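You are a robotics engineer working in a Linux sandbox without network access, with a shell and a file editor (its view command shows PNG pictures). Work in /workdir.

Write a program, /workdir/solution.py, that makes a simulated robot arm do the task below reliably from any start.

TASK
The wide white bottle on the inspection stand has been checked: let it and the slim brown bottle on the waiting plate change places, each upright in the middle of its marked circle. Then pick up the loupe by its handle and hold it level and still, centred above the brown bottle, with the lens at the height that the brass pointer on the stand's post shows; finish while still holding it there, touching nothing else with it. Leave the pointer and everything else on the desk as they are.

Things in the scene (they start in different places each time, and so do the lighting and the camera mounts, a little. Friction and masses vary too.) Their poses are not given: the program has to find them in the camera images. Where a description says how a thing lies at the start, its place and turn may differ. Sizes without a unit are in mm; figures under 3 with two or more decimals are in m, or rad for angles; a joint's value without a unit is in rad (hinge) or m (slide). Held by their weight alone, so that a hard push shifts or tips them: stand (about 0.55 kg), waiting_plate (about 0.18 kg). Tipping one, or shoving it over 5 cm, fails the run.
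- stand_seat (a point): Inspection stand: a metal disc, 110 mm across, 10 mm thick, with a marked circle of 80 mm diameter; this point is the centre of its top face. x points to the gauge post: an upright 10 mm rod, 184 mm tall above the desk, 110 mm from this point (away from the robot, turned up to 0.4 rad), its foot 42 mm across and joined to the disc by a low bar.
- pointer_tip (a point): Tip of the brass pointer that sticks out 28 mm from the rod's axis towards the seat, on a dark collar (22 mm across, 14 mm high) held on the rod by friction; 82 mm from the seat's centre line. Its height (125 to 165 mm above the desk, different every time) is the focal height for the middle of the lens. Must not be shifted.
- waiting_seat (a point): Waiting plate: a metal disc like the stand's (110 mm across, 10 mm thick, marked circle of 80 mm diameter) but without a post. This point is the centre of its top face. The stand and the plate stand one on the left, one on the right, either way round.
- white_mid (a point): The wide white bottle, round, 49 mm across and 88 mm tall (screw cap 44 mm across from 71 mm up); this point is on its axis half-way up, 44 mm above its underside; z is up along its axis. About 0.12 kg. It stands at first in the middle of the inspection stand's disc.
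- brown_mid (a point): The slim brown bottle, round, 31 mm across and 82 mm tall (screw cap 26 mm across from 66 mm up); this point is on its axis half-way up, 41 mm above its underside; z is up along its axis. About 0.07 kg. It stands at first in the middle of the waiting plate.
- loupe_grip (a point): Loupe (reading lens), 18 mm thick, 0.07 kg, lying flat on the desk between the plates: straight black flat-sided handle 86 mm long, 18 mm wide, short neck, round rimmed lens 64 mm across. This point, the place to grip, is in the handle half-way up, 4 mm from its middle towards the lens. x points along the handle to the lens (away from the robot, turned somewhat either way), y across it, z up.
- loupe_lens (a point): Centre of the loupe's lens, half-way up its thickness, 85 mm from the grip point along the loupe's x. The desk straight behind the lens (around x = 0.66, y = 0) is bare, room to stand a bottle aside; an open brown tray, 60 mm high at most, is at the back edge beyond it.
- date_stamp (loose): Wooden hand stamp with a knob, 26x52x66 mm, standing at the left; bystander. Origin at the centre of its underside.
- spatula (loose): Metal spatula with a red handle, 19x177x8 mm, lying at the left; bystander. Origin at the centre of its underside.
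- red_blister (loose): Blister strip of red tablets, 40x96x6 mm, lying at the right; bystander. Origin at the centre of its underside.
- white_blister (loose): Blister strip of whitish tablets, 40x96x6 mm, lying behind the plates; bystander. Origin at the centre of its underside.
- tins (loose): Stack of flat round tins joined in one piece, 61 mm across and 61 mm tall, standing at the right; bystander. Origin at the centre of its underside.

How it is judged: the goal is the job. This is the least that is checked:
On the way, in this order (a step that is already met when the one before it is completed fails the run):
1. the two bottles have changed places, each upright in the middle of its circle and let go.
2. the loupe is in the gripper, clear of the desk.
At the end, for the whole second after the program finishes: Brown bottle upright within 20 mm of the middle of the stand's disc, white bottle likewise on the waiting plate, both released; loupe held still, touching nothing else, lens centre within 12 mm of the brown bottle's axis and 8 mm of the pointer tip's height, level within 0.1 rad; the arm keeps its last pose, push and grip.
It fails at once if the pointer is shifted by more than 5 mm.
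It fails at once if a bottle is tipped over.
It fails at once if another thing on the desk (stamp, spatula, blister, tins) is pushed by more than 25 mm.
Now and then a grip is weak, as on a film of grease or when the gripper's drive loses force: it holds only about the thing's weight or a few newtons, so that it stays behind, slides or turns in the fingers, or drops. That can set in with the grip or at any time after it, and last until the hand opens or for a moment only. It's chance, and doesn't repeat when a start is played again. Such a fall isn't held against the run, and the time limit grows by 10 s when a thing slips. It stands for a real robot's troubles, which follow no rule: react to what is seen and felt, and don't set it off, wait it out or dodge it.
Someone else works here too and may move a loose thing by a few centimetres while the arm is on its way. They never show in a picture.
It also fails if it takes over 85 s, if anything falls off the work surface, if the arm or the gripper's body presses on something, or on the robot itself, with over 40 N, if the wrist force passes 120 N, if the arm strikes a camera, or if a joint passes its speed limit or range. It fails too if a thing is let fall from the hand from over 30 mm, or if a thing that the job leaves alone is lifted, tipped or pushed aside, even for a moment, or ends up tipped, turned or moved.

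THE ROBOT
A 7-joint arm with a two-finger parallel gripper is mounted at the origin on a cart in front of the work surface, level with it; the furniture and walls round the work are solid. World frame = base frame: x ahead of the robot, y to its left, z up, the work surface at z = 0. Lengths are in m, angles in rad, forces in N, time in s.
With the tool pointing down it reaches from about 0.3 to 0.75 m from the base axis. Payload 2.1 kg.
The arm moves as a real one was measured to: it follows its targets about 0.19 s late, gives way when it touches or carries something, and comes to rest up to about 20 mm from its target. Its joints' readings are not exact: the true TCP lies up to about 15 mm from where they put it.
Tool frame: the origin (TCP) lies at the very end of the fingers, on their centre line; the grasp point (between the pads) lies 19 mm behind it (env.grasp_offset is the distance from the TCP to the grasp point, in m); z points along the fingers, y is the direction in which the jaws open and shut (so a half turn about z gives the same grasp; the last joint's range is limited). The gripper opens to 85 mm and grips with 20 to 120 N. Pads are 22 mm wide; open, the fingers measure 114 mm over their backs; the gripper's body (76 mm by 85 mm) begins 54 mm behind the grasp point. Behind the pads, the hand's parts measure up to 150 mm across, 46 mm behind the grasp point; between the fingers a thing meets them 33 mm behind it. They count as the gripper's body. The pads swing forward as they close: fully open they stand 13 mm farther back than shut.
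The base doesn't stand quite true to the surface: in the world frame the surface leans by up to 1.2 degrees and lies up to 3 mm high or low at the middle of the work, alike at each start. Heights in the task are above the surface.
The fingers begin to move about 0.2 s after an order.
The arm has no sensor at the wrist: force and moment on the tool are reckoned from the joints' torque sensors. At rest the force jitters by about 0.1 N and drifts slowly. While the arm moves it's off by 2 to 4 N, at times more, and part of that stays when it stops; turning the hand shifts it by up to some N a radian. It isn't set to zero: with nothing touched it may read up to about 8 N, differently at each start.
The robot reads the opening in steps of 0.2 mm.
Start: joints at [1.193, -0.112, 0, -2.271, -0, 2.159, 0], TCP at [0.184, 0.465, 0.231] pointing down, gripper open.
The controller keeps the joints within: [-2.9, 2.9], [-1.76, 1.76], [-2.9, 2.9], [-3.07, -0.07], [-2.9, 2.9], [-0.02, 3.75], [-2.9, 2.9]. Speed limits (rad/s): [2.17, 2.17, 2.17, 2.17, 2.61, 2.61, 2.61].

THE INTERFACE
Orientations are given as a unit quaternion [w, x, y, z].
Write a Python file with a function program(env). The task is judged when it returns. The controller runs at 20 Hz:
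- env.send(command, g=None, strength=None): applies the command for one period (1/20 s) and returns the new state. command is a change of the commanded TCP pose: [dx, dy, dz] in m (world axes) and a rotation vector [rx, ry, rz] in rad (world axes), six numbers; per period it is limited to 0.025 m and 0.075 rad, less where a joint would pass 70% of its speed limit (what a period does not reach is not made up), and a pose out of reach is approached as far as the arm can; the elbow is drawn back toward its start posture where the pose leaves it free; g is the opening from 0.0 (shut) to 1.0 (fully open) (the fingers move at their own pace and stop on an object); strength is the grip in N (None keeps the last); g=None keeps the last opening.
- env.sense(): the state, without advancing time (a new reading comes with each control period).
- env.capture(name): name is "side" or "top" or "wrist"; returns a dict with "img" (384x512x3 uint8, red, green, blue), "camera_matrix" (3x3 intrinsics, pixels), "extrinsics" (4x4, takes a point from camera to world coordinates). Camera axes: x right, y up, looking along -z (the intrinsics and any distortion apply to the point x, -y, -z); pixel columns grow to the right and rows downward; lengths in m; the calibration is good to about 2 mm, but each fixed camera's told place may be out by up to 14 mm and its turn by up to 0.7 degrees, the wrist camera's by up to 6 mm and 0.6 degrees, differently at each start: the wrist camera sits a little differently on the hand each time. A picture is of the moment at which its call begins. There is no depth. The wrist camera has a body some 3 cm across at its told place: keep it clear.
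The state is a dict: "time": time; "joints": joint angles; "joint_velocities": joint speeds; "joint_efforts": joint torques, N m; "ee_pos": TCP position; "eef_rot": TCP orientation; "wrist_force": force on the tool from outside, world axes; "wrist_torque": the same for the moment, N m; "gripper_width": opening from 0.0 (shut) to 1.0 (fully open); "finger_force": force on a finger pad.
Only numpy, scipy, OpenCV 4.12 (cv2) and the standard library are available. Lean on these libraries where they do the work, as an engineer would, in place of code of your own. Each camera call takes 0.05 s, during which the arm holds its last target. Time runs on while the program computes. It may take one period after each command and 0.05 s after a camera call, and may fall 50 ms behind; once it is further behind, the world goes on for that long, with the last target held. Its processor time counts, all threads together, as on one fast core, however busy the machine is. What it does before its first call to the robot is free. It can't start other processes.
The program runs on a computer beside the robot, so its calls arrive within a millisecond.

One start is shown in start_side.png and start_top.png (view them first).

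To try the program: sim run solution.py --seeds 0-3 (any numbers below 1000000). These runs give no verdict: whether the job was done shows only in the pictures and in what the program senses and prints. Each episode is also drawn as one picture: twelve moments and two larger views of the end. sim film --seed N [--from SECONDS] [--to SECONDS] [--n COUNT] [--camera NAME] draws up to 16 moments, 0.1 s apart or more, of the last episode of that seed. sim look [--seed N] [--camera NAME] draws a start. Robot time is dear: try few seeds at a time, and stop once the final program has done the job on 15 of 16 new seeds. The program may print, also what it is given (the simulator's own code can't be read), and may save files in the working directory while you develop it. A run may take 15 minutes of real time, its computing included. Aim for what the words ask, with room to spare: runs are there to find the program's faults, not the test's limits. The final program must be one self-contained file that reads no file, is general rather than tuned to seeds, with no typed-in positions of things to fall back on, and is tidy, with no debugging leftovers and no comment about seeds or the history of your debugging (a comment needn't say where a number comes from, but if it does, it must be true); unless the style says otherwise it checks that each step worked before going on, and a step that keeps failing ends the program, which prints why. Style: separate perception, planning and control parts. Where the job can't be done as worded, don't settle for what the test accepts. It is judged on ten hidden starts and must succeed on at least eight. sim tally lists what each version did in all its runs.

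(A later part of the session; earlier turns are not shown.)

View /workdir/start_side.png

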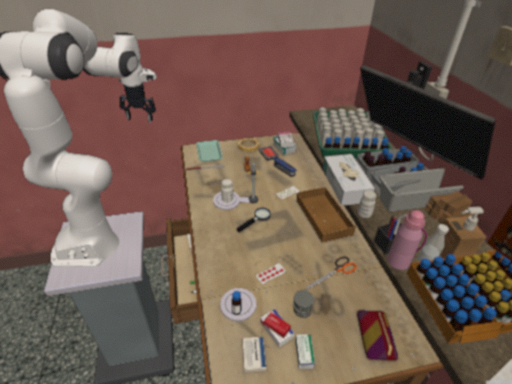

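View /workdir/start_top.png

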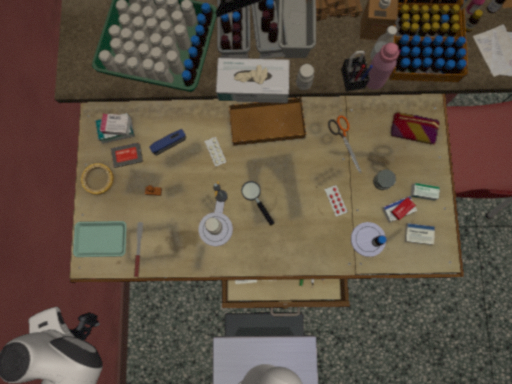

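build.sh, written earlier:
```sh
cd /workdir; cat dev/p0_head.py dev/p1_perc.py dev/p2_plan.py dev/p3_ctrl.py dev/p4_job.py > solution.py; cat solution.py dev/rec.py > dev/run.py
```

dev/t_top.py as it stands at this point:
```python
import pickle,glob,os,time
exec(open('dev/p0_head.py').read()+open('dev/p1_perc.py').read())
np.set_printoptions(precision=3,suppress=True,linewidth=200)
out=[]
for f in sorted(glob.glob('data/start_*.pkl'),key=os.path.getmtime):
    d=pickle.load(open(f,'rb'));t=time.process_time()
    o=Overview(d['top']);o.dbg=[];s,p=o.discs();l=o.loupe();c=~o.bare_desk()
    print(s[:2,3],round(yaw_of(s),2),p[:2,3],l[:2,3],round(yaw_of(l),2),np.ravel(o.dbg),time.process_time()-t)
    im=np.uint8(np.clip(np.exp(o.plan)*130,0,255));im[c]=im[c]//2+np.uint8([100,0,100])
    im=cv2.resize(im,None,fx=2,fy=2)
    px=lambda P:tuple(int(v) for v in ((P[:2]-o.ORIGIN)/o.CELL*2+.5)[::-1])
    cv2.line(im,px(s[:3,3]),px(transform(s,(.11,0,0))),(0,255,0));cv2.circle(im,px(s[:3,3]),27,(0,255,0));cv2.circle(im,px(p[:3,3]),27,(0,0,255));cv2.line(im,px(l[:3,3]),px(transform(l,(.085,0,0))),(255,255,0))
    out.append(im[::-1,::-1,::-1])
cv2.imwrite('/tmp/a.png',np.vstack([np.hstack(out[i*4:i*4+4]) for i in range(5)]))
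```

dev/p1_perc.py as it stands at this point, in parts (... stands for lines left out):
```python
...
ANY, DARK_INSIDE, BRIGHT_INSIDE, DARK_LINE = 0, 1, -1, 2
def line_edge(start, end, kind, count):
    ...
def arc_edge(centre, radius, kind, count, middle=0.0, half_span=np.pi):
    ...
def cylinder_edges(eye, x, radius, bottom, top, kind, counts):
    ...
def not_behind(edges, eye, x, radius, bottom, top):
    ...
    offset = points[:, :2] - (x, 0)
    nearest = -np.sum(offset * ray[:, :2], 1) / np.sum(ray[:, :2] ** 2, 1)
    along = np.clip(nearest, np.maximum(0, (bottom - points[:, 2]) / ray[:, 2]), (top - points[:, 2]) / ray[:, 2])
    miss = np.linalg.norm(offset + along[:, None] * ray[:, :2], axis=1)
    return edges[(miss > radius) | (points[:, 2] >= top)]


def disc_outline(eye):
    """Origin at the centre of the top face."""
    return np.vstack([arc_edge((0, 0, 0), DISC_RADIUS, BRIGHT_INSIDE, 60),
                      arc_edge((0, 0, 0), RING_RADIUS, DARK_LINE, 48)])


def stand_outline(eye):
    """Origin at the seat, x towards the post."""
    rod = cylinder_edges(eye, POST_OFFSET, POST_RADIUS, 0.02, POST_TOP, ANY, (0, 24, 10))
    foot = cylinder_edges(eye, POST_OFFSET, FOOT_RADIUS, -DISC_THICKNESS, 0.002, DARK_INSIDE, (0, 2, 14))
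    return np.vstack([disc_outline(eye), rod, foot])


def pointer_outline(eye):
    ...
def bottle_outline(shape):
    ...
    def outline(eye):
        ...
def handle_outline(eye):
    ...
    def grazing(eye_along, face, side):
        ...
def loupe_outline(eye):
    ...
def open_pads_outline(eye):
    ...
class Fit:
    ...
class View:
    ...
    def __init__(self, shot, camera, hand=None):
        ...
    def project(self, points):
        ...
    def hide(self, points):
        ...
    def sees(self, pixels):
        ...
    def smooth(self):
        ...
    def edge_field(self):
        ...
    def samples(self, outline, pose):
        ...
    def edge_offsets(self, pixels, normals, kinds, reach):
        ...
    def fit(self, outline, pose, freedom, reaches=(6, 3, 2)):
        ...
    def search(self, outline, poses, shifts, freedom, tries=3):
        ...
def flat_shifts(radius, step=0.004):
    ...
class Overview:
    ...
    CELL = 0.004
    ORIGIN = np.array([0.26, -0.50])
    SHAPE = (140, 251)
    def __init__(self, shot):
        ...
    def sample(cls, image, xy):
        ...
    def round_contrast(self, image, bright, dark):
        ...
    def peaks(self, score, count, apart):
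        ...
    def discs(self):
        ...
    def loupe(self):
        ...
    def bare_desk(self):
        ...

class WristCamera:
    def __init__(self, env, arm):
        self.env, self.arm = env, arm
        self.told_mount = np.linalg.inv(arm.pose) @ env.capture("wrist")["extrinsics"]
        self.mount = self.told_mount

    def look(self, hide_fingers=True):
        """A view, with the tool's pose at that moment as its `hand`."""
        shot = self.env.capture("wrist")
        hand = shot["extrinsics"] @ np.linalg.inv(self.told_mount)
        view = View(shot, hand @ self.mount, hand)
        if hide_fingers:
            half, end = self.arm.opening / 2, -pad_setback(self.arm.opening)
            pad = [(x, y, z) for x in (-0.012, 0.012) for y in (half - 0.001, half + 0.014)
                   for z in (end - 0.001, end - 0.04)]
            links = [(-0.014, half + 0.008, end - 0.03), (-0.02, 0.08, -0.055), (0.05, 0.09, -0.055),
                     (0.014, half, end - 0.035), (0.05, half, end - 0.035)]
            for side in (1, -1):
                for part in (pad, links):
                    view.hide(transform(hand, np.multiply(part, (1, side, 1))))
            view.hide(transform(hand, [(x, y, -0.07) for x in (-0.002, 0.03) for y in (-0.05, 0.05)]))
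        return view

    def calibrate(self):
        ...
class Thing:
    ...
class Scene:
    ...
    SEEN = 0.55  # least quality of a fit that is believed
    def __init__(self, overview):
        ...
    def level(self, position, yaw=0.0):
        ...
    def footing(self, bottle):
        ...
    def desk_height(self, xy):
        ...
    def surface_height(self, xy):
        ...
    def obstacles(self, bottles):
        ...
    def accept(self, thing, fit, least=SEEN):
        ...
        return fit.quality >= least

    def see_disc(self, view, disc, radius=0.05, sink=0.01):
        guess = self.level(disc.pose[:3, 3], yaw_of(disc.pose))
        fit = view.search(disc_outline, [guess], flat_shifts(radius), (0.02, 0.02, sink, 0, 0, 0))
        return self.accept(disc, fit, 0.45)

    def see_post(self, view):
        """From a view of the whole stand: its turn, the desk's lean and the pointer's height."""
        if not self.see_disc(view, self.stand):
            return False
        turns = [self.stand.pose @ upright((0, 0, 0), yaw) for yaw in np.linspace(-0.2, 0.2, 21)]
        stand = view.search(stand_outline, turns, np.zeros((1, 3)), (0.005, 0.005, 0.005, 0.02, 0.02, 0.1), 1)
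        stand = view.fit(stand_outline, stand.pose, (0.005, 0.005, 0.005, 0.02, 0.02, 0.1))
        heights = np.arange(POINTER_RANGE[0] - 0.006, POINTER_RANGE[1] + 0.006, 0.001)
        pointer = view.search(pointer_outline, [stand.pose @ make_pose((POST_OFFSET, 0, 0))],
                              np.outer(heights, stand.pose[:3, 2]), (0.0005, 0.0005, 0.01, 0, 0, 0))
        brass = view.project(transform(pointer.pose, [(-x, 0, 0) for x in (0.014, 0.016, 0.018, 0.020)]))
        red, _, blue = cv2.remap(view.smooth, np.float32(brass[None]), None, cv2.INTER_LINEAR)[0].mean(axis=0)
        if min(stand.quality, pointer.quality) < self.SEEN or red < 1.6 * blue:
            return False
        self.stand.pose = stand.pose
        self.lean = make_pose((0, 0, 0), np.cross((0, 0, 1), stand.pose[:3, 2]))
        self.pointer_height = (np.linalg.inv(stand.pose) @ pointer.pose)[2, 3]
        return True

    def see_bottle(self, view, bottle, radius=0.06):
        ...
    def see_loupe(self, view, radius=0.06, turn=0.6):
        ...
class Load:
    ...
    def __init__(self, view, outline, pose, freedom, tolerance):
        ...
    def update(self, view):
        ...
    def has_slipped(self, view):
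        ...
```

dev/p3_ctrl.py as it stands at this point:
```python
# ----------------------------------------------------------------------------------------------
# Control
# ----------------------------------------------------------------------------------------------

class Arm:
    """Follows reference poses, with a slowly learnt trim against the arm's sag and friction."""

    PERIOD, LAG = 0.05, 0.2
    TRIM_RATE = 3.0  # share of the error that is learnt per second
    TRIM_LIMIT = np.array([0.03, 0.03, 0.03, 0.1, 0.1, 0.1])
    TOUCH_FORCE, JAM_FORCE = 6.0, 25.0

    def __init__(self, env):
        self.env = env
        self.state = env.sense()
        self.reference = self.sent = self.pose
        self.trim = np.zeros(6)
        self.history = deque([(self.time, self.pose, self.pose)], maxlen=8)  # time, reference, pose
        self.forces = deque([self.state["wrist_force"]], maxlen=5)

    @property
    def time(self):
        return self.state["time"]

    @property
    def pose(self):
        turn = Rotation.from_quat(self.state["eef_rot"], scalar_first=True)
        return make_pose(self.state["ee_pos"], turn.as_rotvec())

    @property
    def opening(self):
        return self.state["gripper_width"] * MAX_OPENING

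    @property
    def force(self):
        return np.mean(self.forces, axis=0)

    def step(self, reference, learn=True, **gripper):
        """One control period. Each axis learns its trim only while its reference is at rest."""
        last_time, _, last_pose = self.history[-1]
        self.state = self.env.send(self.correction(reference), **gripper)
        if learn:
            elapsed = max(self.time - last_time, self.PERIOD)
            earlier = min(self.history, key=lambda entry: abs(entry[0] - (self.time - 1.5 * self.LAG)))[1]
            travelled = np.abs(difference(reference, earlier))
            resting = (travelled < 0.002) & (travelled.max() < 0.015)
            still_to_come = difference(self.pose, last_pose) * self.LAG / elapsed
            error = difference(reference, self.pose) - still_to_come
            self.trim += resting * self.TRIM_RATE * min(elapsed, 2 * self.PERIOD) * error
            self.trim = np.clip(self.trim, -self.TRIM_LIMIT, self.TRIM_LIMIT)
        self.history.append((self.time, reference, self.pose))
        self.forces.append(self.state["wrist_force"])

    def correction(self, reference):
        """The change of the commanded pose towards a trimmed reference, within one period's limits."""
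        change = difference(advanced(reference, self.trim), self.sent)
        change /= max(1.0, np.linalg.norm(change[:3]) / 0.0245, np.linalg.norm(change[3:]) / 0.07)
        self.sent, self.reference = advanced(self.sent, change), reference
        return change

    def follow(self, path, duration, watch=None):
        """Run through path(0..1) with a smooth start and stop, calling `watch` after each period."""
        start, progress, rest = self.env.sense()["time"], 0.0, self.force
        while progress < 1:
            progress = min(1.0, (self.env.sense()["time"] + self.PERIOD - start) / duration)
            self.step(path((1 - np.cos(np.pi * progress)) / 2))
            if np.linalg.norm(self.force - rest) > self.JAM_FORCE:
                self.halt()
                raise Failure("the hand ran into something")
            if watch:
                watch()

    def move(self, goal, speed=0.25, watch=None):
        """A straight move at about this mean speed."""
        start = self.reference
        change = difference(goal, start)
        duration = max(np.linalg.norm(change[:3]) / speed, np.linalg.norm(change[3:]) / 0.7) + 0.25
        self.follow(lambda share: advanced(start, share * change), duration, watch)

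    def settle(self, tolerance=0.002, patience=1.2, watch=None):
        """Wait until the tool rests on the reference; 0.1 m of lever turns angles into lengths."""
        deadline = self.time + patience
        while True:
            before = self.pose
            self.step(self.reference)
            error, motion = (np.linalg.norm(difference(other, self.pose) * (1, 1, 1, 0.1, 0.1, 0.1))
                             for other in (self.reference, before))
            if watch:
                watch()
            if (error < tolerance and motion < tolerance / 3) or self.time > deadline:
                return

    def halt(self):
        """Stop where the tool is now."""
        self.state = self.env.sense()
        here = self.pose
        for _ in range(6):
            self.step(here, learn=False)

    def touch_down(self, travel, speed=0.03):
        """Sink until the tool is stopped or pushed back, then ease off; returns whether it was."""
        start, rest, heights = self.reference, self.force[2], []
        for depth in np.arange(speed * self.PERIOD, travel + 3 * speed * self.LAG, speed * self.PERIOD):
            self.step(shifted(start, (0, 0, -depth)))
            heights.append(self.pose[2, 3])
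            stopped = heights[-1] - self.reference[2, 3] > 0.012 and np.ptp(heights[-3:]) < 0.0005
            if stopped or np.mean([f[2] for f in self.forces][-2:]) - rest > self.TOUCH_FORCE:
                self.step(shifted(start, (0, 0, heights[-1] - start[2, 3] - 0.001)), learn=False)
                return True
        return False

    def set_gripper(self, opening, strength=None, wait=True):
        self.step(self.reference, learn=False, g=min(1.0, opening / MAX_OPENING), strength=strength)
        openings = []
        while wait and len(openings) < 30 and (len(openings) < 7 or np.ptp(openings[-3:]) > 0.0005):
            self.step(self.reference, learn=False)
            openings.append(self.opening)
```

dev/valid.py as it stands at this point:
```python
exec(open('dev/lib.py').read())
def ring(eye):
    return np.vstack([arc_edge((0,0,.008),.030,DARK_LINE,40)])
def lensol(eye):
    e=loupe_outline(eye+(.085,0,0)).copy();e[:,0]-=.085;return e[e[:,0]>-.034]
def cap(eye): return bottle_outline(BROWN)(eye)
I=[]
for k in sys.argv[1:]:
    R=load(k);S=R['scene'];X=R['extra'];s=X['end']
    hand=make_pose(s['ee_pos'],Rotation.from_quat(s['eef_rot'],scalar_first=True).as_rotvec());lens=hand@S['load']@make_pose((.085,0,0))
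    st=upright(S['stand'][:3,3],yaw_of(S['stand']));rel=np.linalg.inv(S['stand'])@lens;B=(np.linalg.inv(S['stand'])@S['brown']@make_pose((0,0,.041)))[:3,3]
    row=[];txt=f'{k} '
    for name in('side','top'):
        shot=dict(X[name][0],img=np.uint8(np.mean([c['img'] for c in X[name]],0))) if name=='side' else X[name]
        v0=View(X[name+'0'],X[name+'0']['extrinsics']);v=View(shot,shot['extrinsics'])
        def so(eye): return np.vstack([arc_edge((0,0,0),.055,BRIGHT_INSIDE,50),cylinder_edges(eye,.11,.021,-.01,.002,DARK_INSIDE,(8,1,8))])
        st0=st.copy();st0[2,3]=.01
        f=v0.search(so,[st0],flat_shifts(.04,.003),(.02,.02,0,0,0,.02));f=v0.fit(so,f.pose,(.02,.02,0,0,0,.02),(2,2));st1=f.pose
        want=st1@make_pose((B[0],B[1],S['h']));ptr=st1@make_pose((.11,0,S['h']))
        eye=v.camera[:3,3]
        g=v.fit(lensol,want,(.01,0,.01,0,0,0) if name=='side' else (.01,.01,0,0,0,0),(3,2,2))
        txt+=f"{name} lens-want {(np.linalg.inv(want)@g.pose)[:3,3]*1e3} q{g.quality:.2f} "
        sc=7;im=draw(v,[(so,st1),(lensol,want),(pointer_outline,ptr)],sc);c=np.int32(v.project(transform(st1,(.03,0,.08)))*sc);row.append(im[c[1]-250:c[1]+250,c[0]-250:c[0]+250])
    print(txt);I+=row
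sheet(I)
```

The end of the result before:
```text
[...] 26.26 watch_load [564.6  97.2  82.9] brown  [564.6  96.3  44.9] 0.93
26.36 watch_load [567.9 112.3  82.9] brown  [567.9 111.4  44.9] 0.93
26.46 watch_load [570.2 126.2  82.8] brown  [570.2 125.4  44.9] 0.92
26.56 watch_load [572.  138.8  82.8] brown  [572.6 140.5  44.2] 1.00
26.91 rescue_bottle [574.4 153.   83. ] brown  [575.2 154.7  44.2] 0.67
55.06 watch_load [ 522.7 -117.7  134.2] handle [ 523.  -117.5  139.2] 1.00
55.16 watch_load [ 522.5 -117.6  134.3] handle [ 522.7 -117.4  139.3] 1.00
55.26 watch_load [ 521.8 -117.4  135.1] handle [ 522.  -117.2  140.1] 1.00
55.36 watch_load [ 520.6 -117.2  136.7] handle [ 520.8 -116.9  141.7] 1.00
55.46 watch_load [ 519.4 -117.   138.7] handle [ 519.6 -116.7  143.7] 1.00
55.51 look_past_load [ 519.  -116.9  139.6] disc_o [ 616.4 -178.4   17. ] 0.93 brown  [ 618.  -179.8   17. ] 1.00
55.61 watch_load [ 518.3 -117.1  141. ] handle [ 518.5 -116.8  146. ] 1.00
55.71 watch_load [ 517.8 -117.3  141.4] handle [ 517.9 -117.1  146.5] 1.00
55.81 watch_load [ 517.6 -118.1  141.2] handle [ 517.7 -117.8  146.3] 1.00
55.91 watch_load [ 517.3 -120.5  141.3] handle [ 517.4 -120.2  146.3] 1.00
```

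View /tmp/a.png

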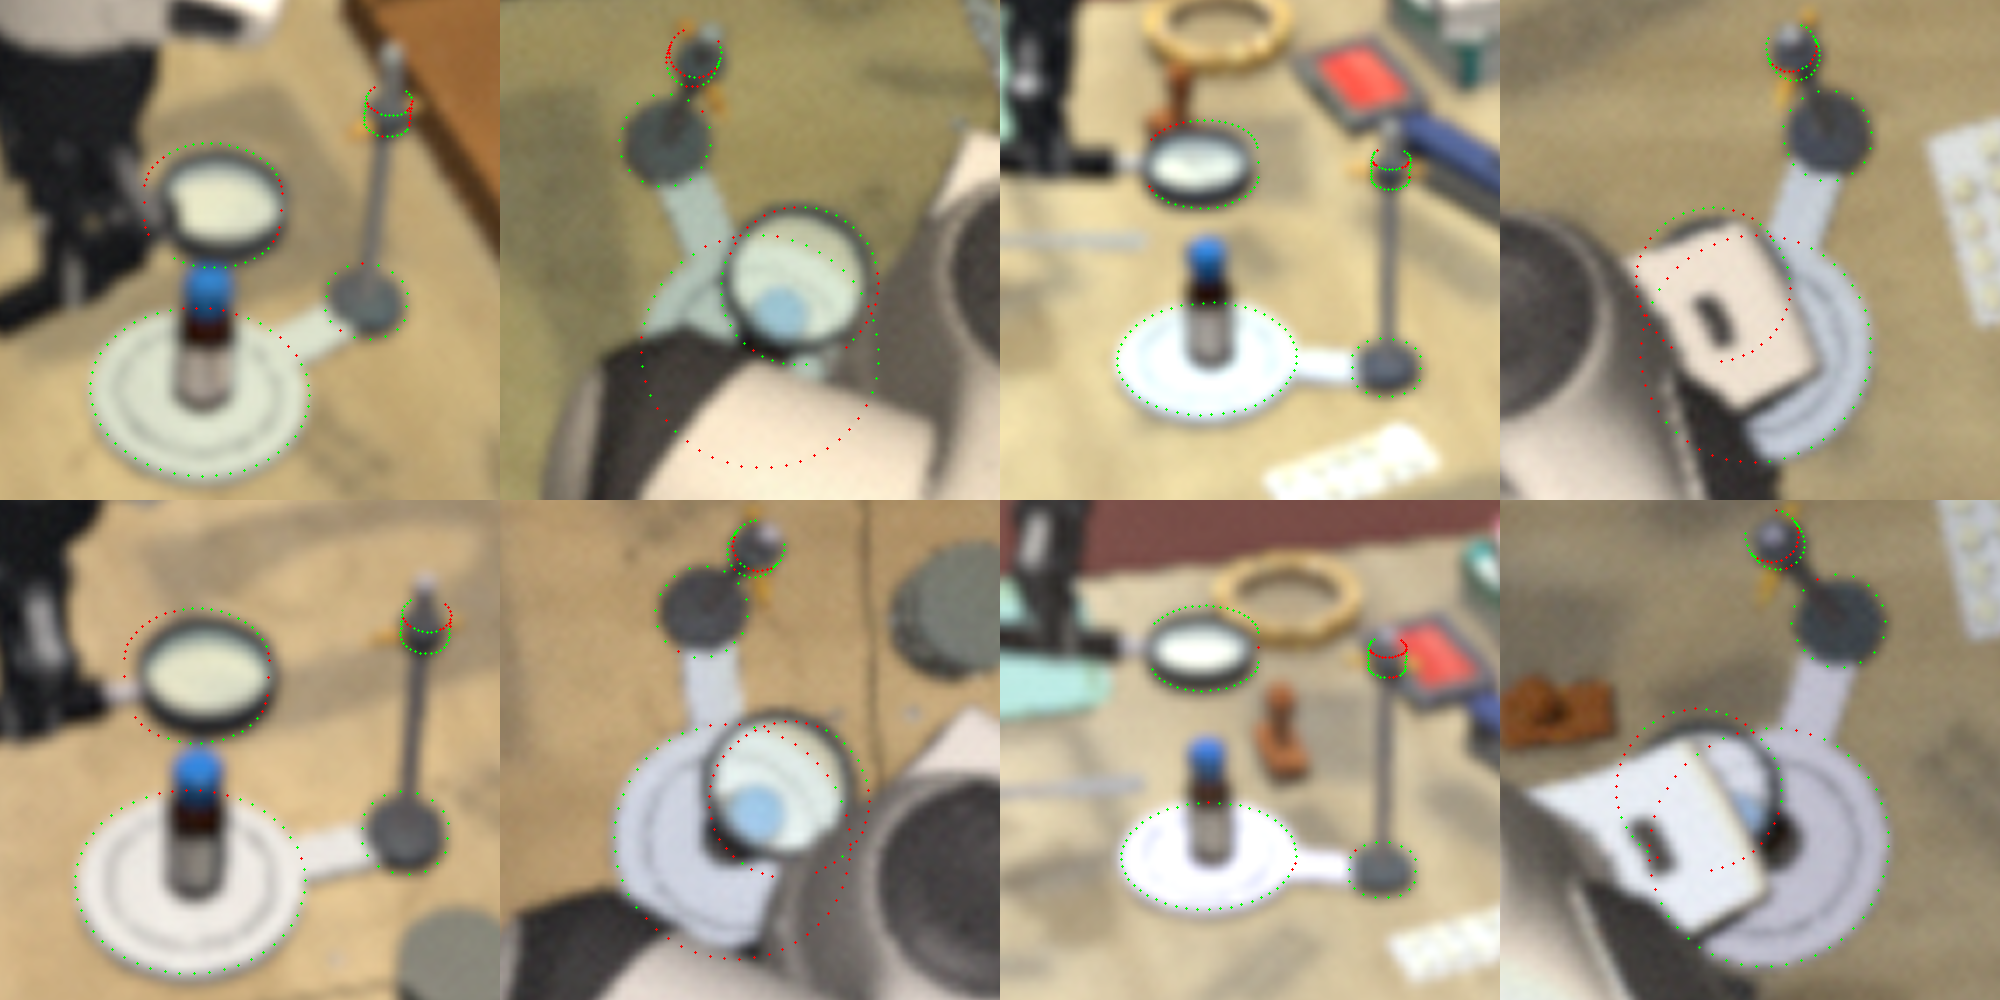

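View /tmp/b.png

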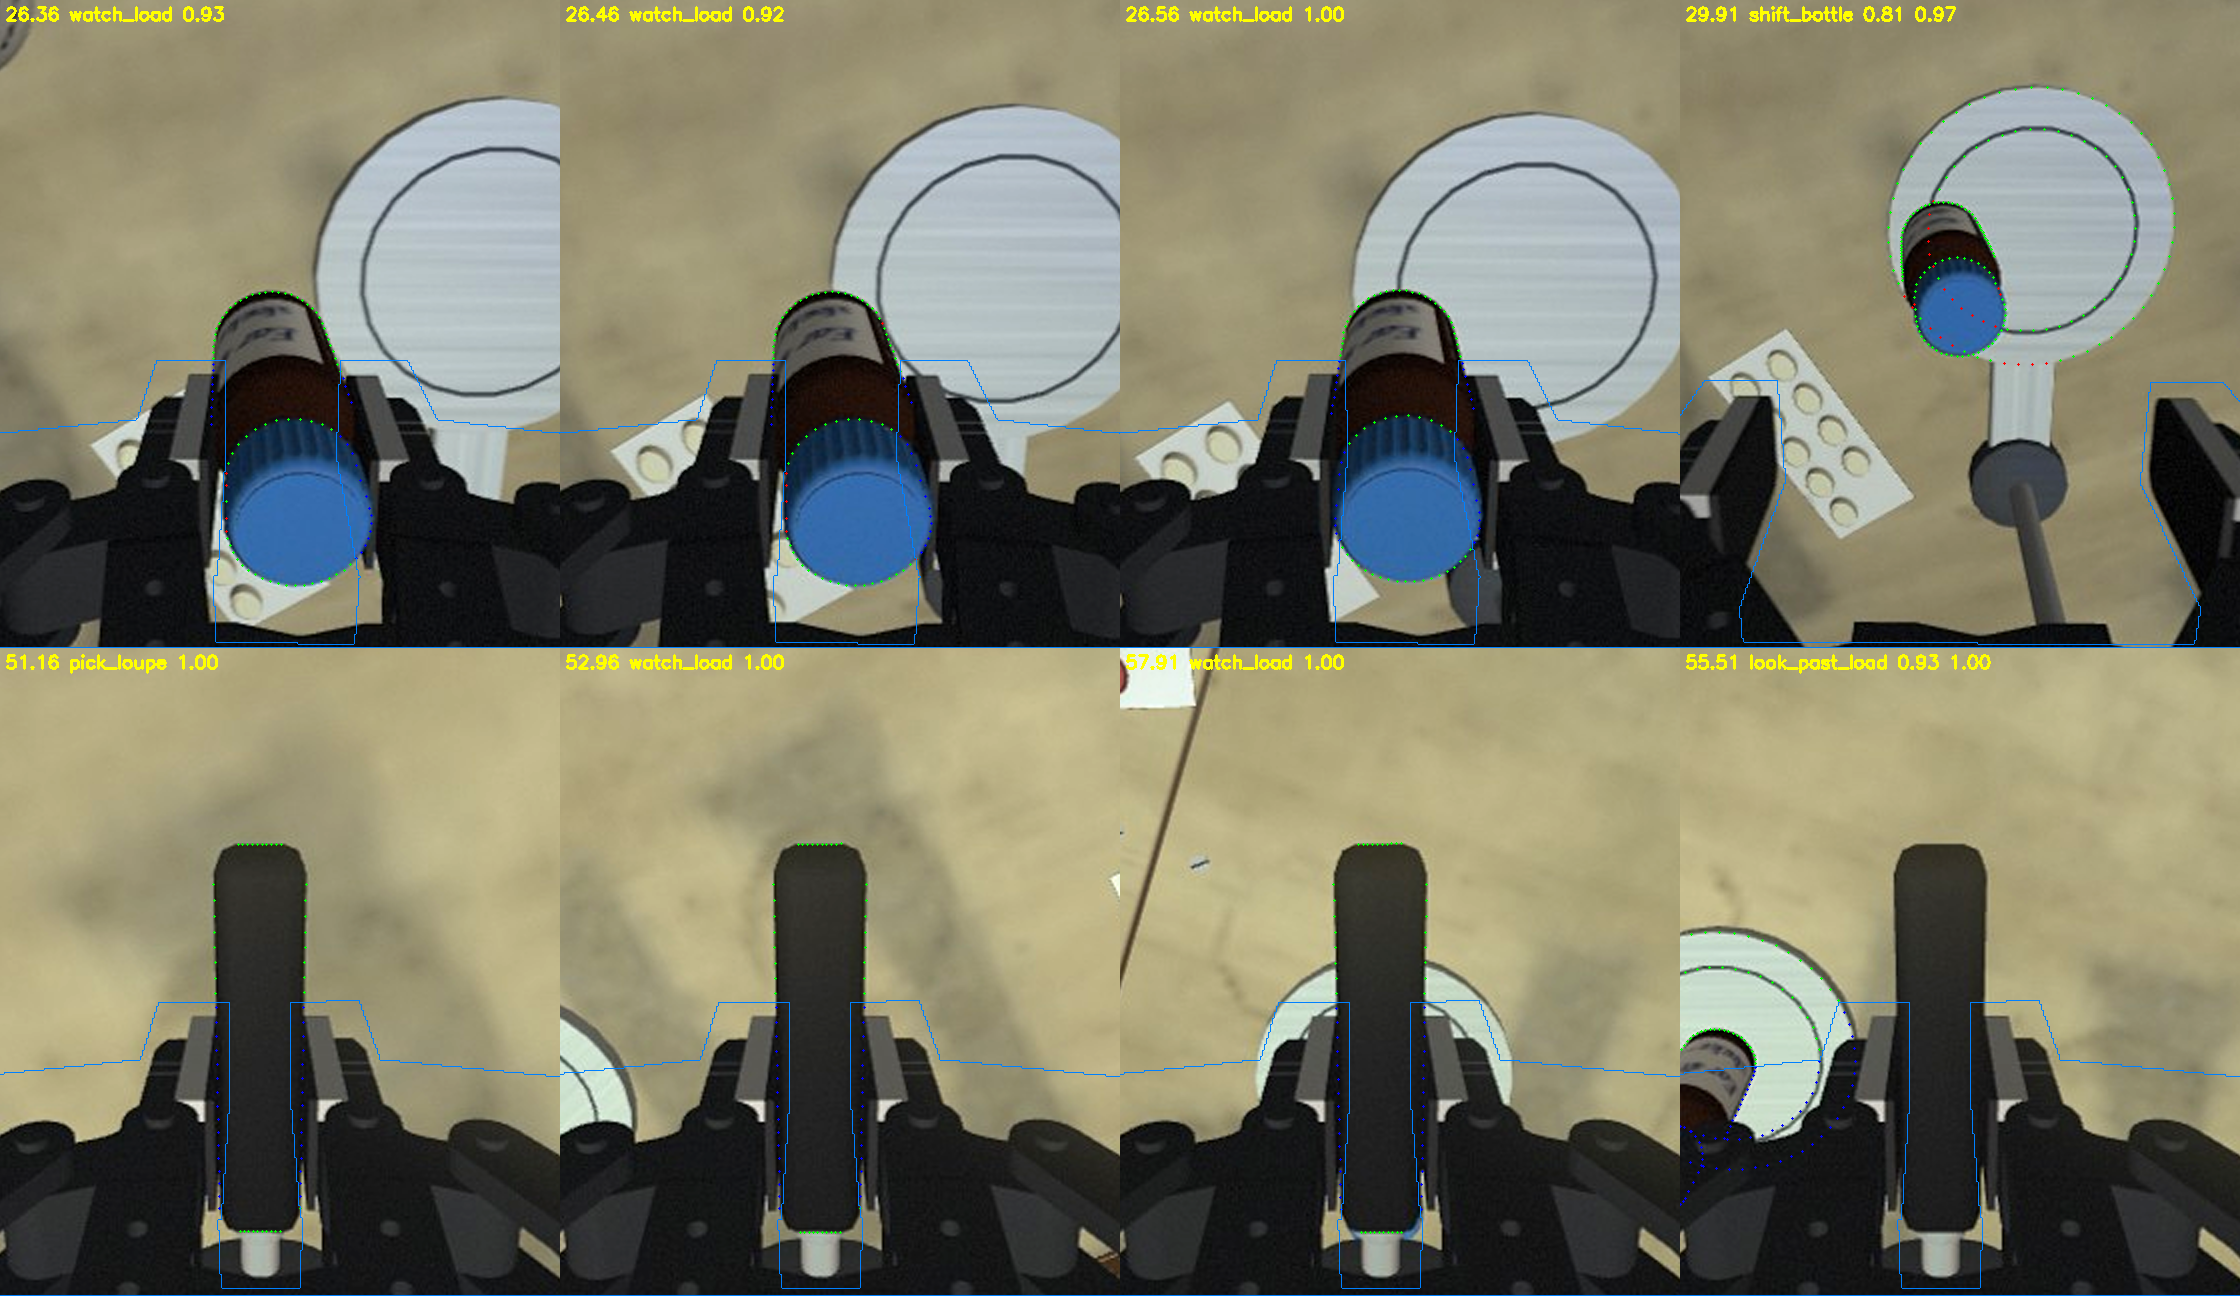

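```bash
cd /workdir; cat > dev/ed.py <<'E'
def sub(s,a,b):
    assert s.count(a)==1,(s.count(a),a); return s.replace(a,b)
def between(s,a,b,new):
    i=s.index(a);j=s.index(b,i);return s[:i]+new+s[j:]
E
python3 - <<'E'
exec(open('dev/ed.py').read())
s=open('dev/p1_perc.py').read()
s=between(s,"            half, end = self.arm.opening / 2","        return view\n",'''            for part in self.finger_parts(self.arm.opening):
                for side in (1, -1):
                    view.hide(transform(hand, np.multiply(part, (1, side, 1))))
''')
s=sub(s,"    def look(self, hide",'''    @staticmethod
    def finger_parts(opening):
        """Corners of one side's pad, finger, links and palm as far as they block the view."""
        half, end = opening / 2, -pad_setback(opening) - 0.002
        pad = [(x, half + y, end - z) for x in (-0.0105, 0.011) for y in (0, 0.0105) for z in (0, 0.036)]
        finger = [(x, half + y, end - z) for x in (-0.007, 0.008) for y, z in ((0, 0), (0.018, 0.002), (0.02, 0.036))]
        links = [(-0.012, half + 0.01, end - 0.034), (-0.012, half + 0.035, end - 0.034), (-0.012, 0.085, -0.056),
                 (0.05, 0.09, -0.06), (0.05, half, end - 0.03), (0.012, half, end - 0.03)]
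        palm = [(x, y, -0.056) for x in (0.008, 0.04) for y in (0, 0.04)]
        return pad, finger, links, palm

    def look(self, hide''')
s=sub(s,'''def stand_outline''','''def rim_outline(eye):
    """A disc's edge alone, densely sampled, for when little of it shows past the hand."""
    return arc_edge((0, 0, 0), DISC_RADIUS, BRIGHT_INSIDE, 200)


def stand_outline''')
s=sub(s,'''    def see_post(''','''    def see_rim(self, view, disc):
        """Refine a disc's place from the parts of its edge that show past the hand."""
        fit = view.fit(rim_outline, disc.pose, (0.005, 0.005, 0.002, 0, 0, 0), (10, 6, 3, 2))
        return self.accept(disc, fit, 0.7)

    def see_post(''')
open('dev/p1_perc.py','w').write(s)

s=open('dev/p3_ctrl.py').read()
s=sub(s,'''            travelled = np.abs(difference(reference, earlier))
            resting = (travelled < 0.002) & (travelled.max() < 0.015)
''','''            resting = np.abs(difference(reference, earlier)) < 0.002
''')
open('dev/p3_ctrl.py','w').write(s)
E
sh dev/build.sh; python3 - <<'E'
exec(open('dev/lib.py').read())
I=[]
for k in (15512,46482,90012,51108):
    R=load(k);r=R['views'][-1]
    def rehide(r):
        v=view(r);v.hidden[:]=0
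        for part in WristCamera.finger_parts(r['w']):
            for s in(1,-1): v.hide(transform(v.hand,np.multiply(part,(1,s,1))))
        return v
    v=rehide(r);v.hide(v.samples(handle_outline,v.hand@R['scene']['load'])[0]);S=R['scene']['stand']
    for sz in(.01,.002,0):
        f=v.fit(rim_outline,S,(.005,.005,sz,0,0,0),(10,6,3,2));print(k,sz,(np.linalg.inv(S)@f.pose)[:3,3]*1e3,round(f.quality,2),v.sees(v.samples(rim_outline,f.pose)[1]).sum())
    print([ (r['by'][:5],(f[1][:3,3]*1e3).round(1)) for r in R['views'] for f in r['fits'] if f[0]=='disc_outline' and flat_distance(f[1],S)<.03])
    I.append(tile(dict(r,hidden=cv2.imencode('.png',v.hidden)[1],fits=[('rim_outline',f.pose,f.quality)]),1.3,False) if 0 else tile(dict(r,hidden=cv2.imencode('.png',v.hidden)[1],fits=[('rim_outline',f.pose,f.quality)]),2,False)[380:])
for t in(7,12,25,49.5):
    r=at(R,t);I.append(tile(dict(r,hidden=cv2.imencode('.png',rehide(r).hidden)[1]),2,False)[380:])
sheet(I,2)
E
```

View /tmp/a.png

```text
15512 0.01 [-3.5  0.5 -4.5] 1.0 49
15512 0.002 [-4.6  0.5 -0.9] 1.0 49
15512 0 [-4.8  0.4  0. ] 1.0 49
[('hover', array([ 613. , -184.6,   18.7])), ('hover', array([ 613. , -184.4,   16. ])), ('grip', array([ 612. , -181.8,   16.4])), ('look_', array([ 611.4, -180.2,   16.7])), ('shift', array([ 611.9, -181.4,   16.4])), ('look_', array([ 616.4, -178.4,   17. ]))]
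46482 0.01 [ 4.   2.2 -2.9] 1.0 55
46482 0.002 [ 3.4  2.2 -1. ] 1.0 56
46482 0 [ 3.1  2.2 -0. ] 1.0 56
[('hover', array([583.3, 182.6,  19.4])), ('hover', array([585.1, 180.4,  17.1])), ('grip', array([583.1, 181.2,  17.7])), ('shift', array([582.2, 181. ,  17.8])), ('grip', array([582.1, 181.5,  18.3])), ('shift', array([581.9, 181.5,  18.1])), ('grip', array([582. , 181.7,  18.1])), ('look_', array([582.2, 182. ,  17.8])), ('shift', array([583. , 181.2,  17.9])), ('look_', array([581.7, 184.1,  19.3]))]
90012 0.01 [-3.6 -0.3 -3.3] 1.0 55
90012 0.002 [-4.1 -0.3 -1.1] 1.0 55
90012 0 [-4.4 -0.3  0. ] 1.0 54
[('hover', array([ 491.5, -233.8,   15.7])), ('hover', array([ 492.5, -233.6,   13.1])), ('grip', array([ 491.5, -229.8,   14.3])), ('look_', array([ 491.3, -228.7,   14.5])), ('shift', array([ 491.6, -230.3,   14. ])), ('look_', array([ 496.9, -227.8,   15.1]))]
51108 0.01 [ 2.9  1.7 -0.5] 1.0 42
51108 0.002 [ 2.8  1.7 -0.1] 1.0 42
51108 0 [2.8 1.7 0. ] 1.0 41
[('hover', array([560.8, 268.9,  21.4])), ('hover', array([563.6, 265.5,  18.2])), ('grip', array([561.4, 267. ,  18.2])), ('look_', array([560.2, 267.8,  18.3])), ('shift', array([561.3, 266.9,  18.5])), ('look_', array([560.3, 269.9,  20.3]))]
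```

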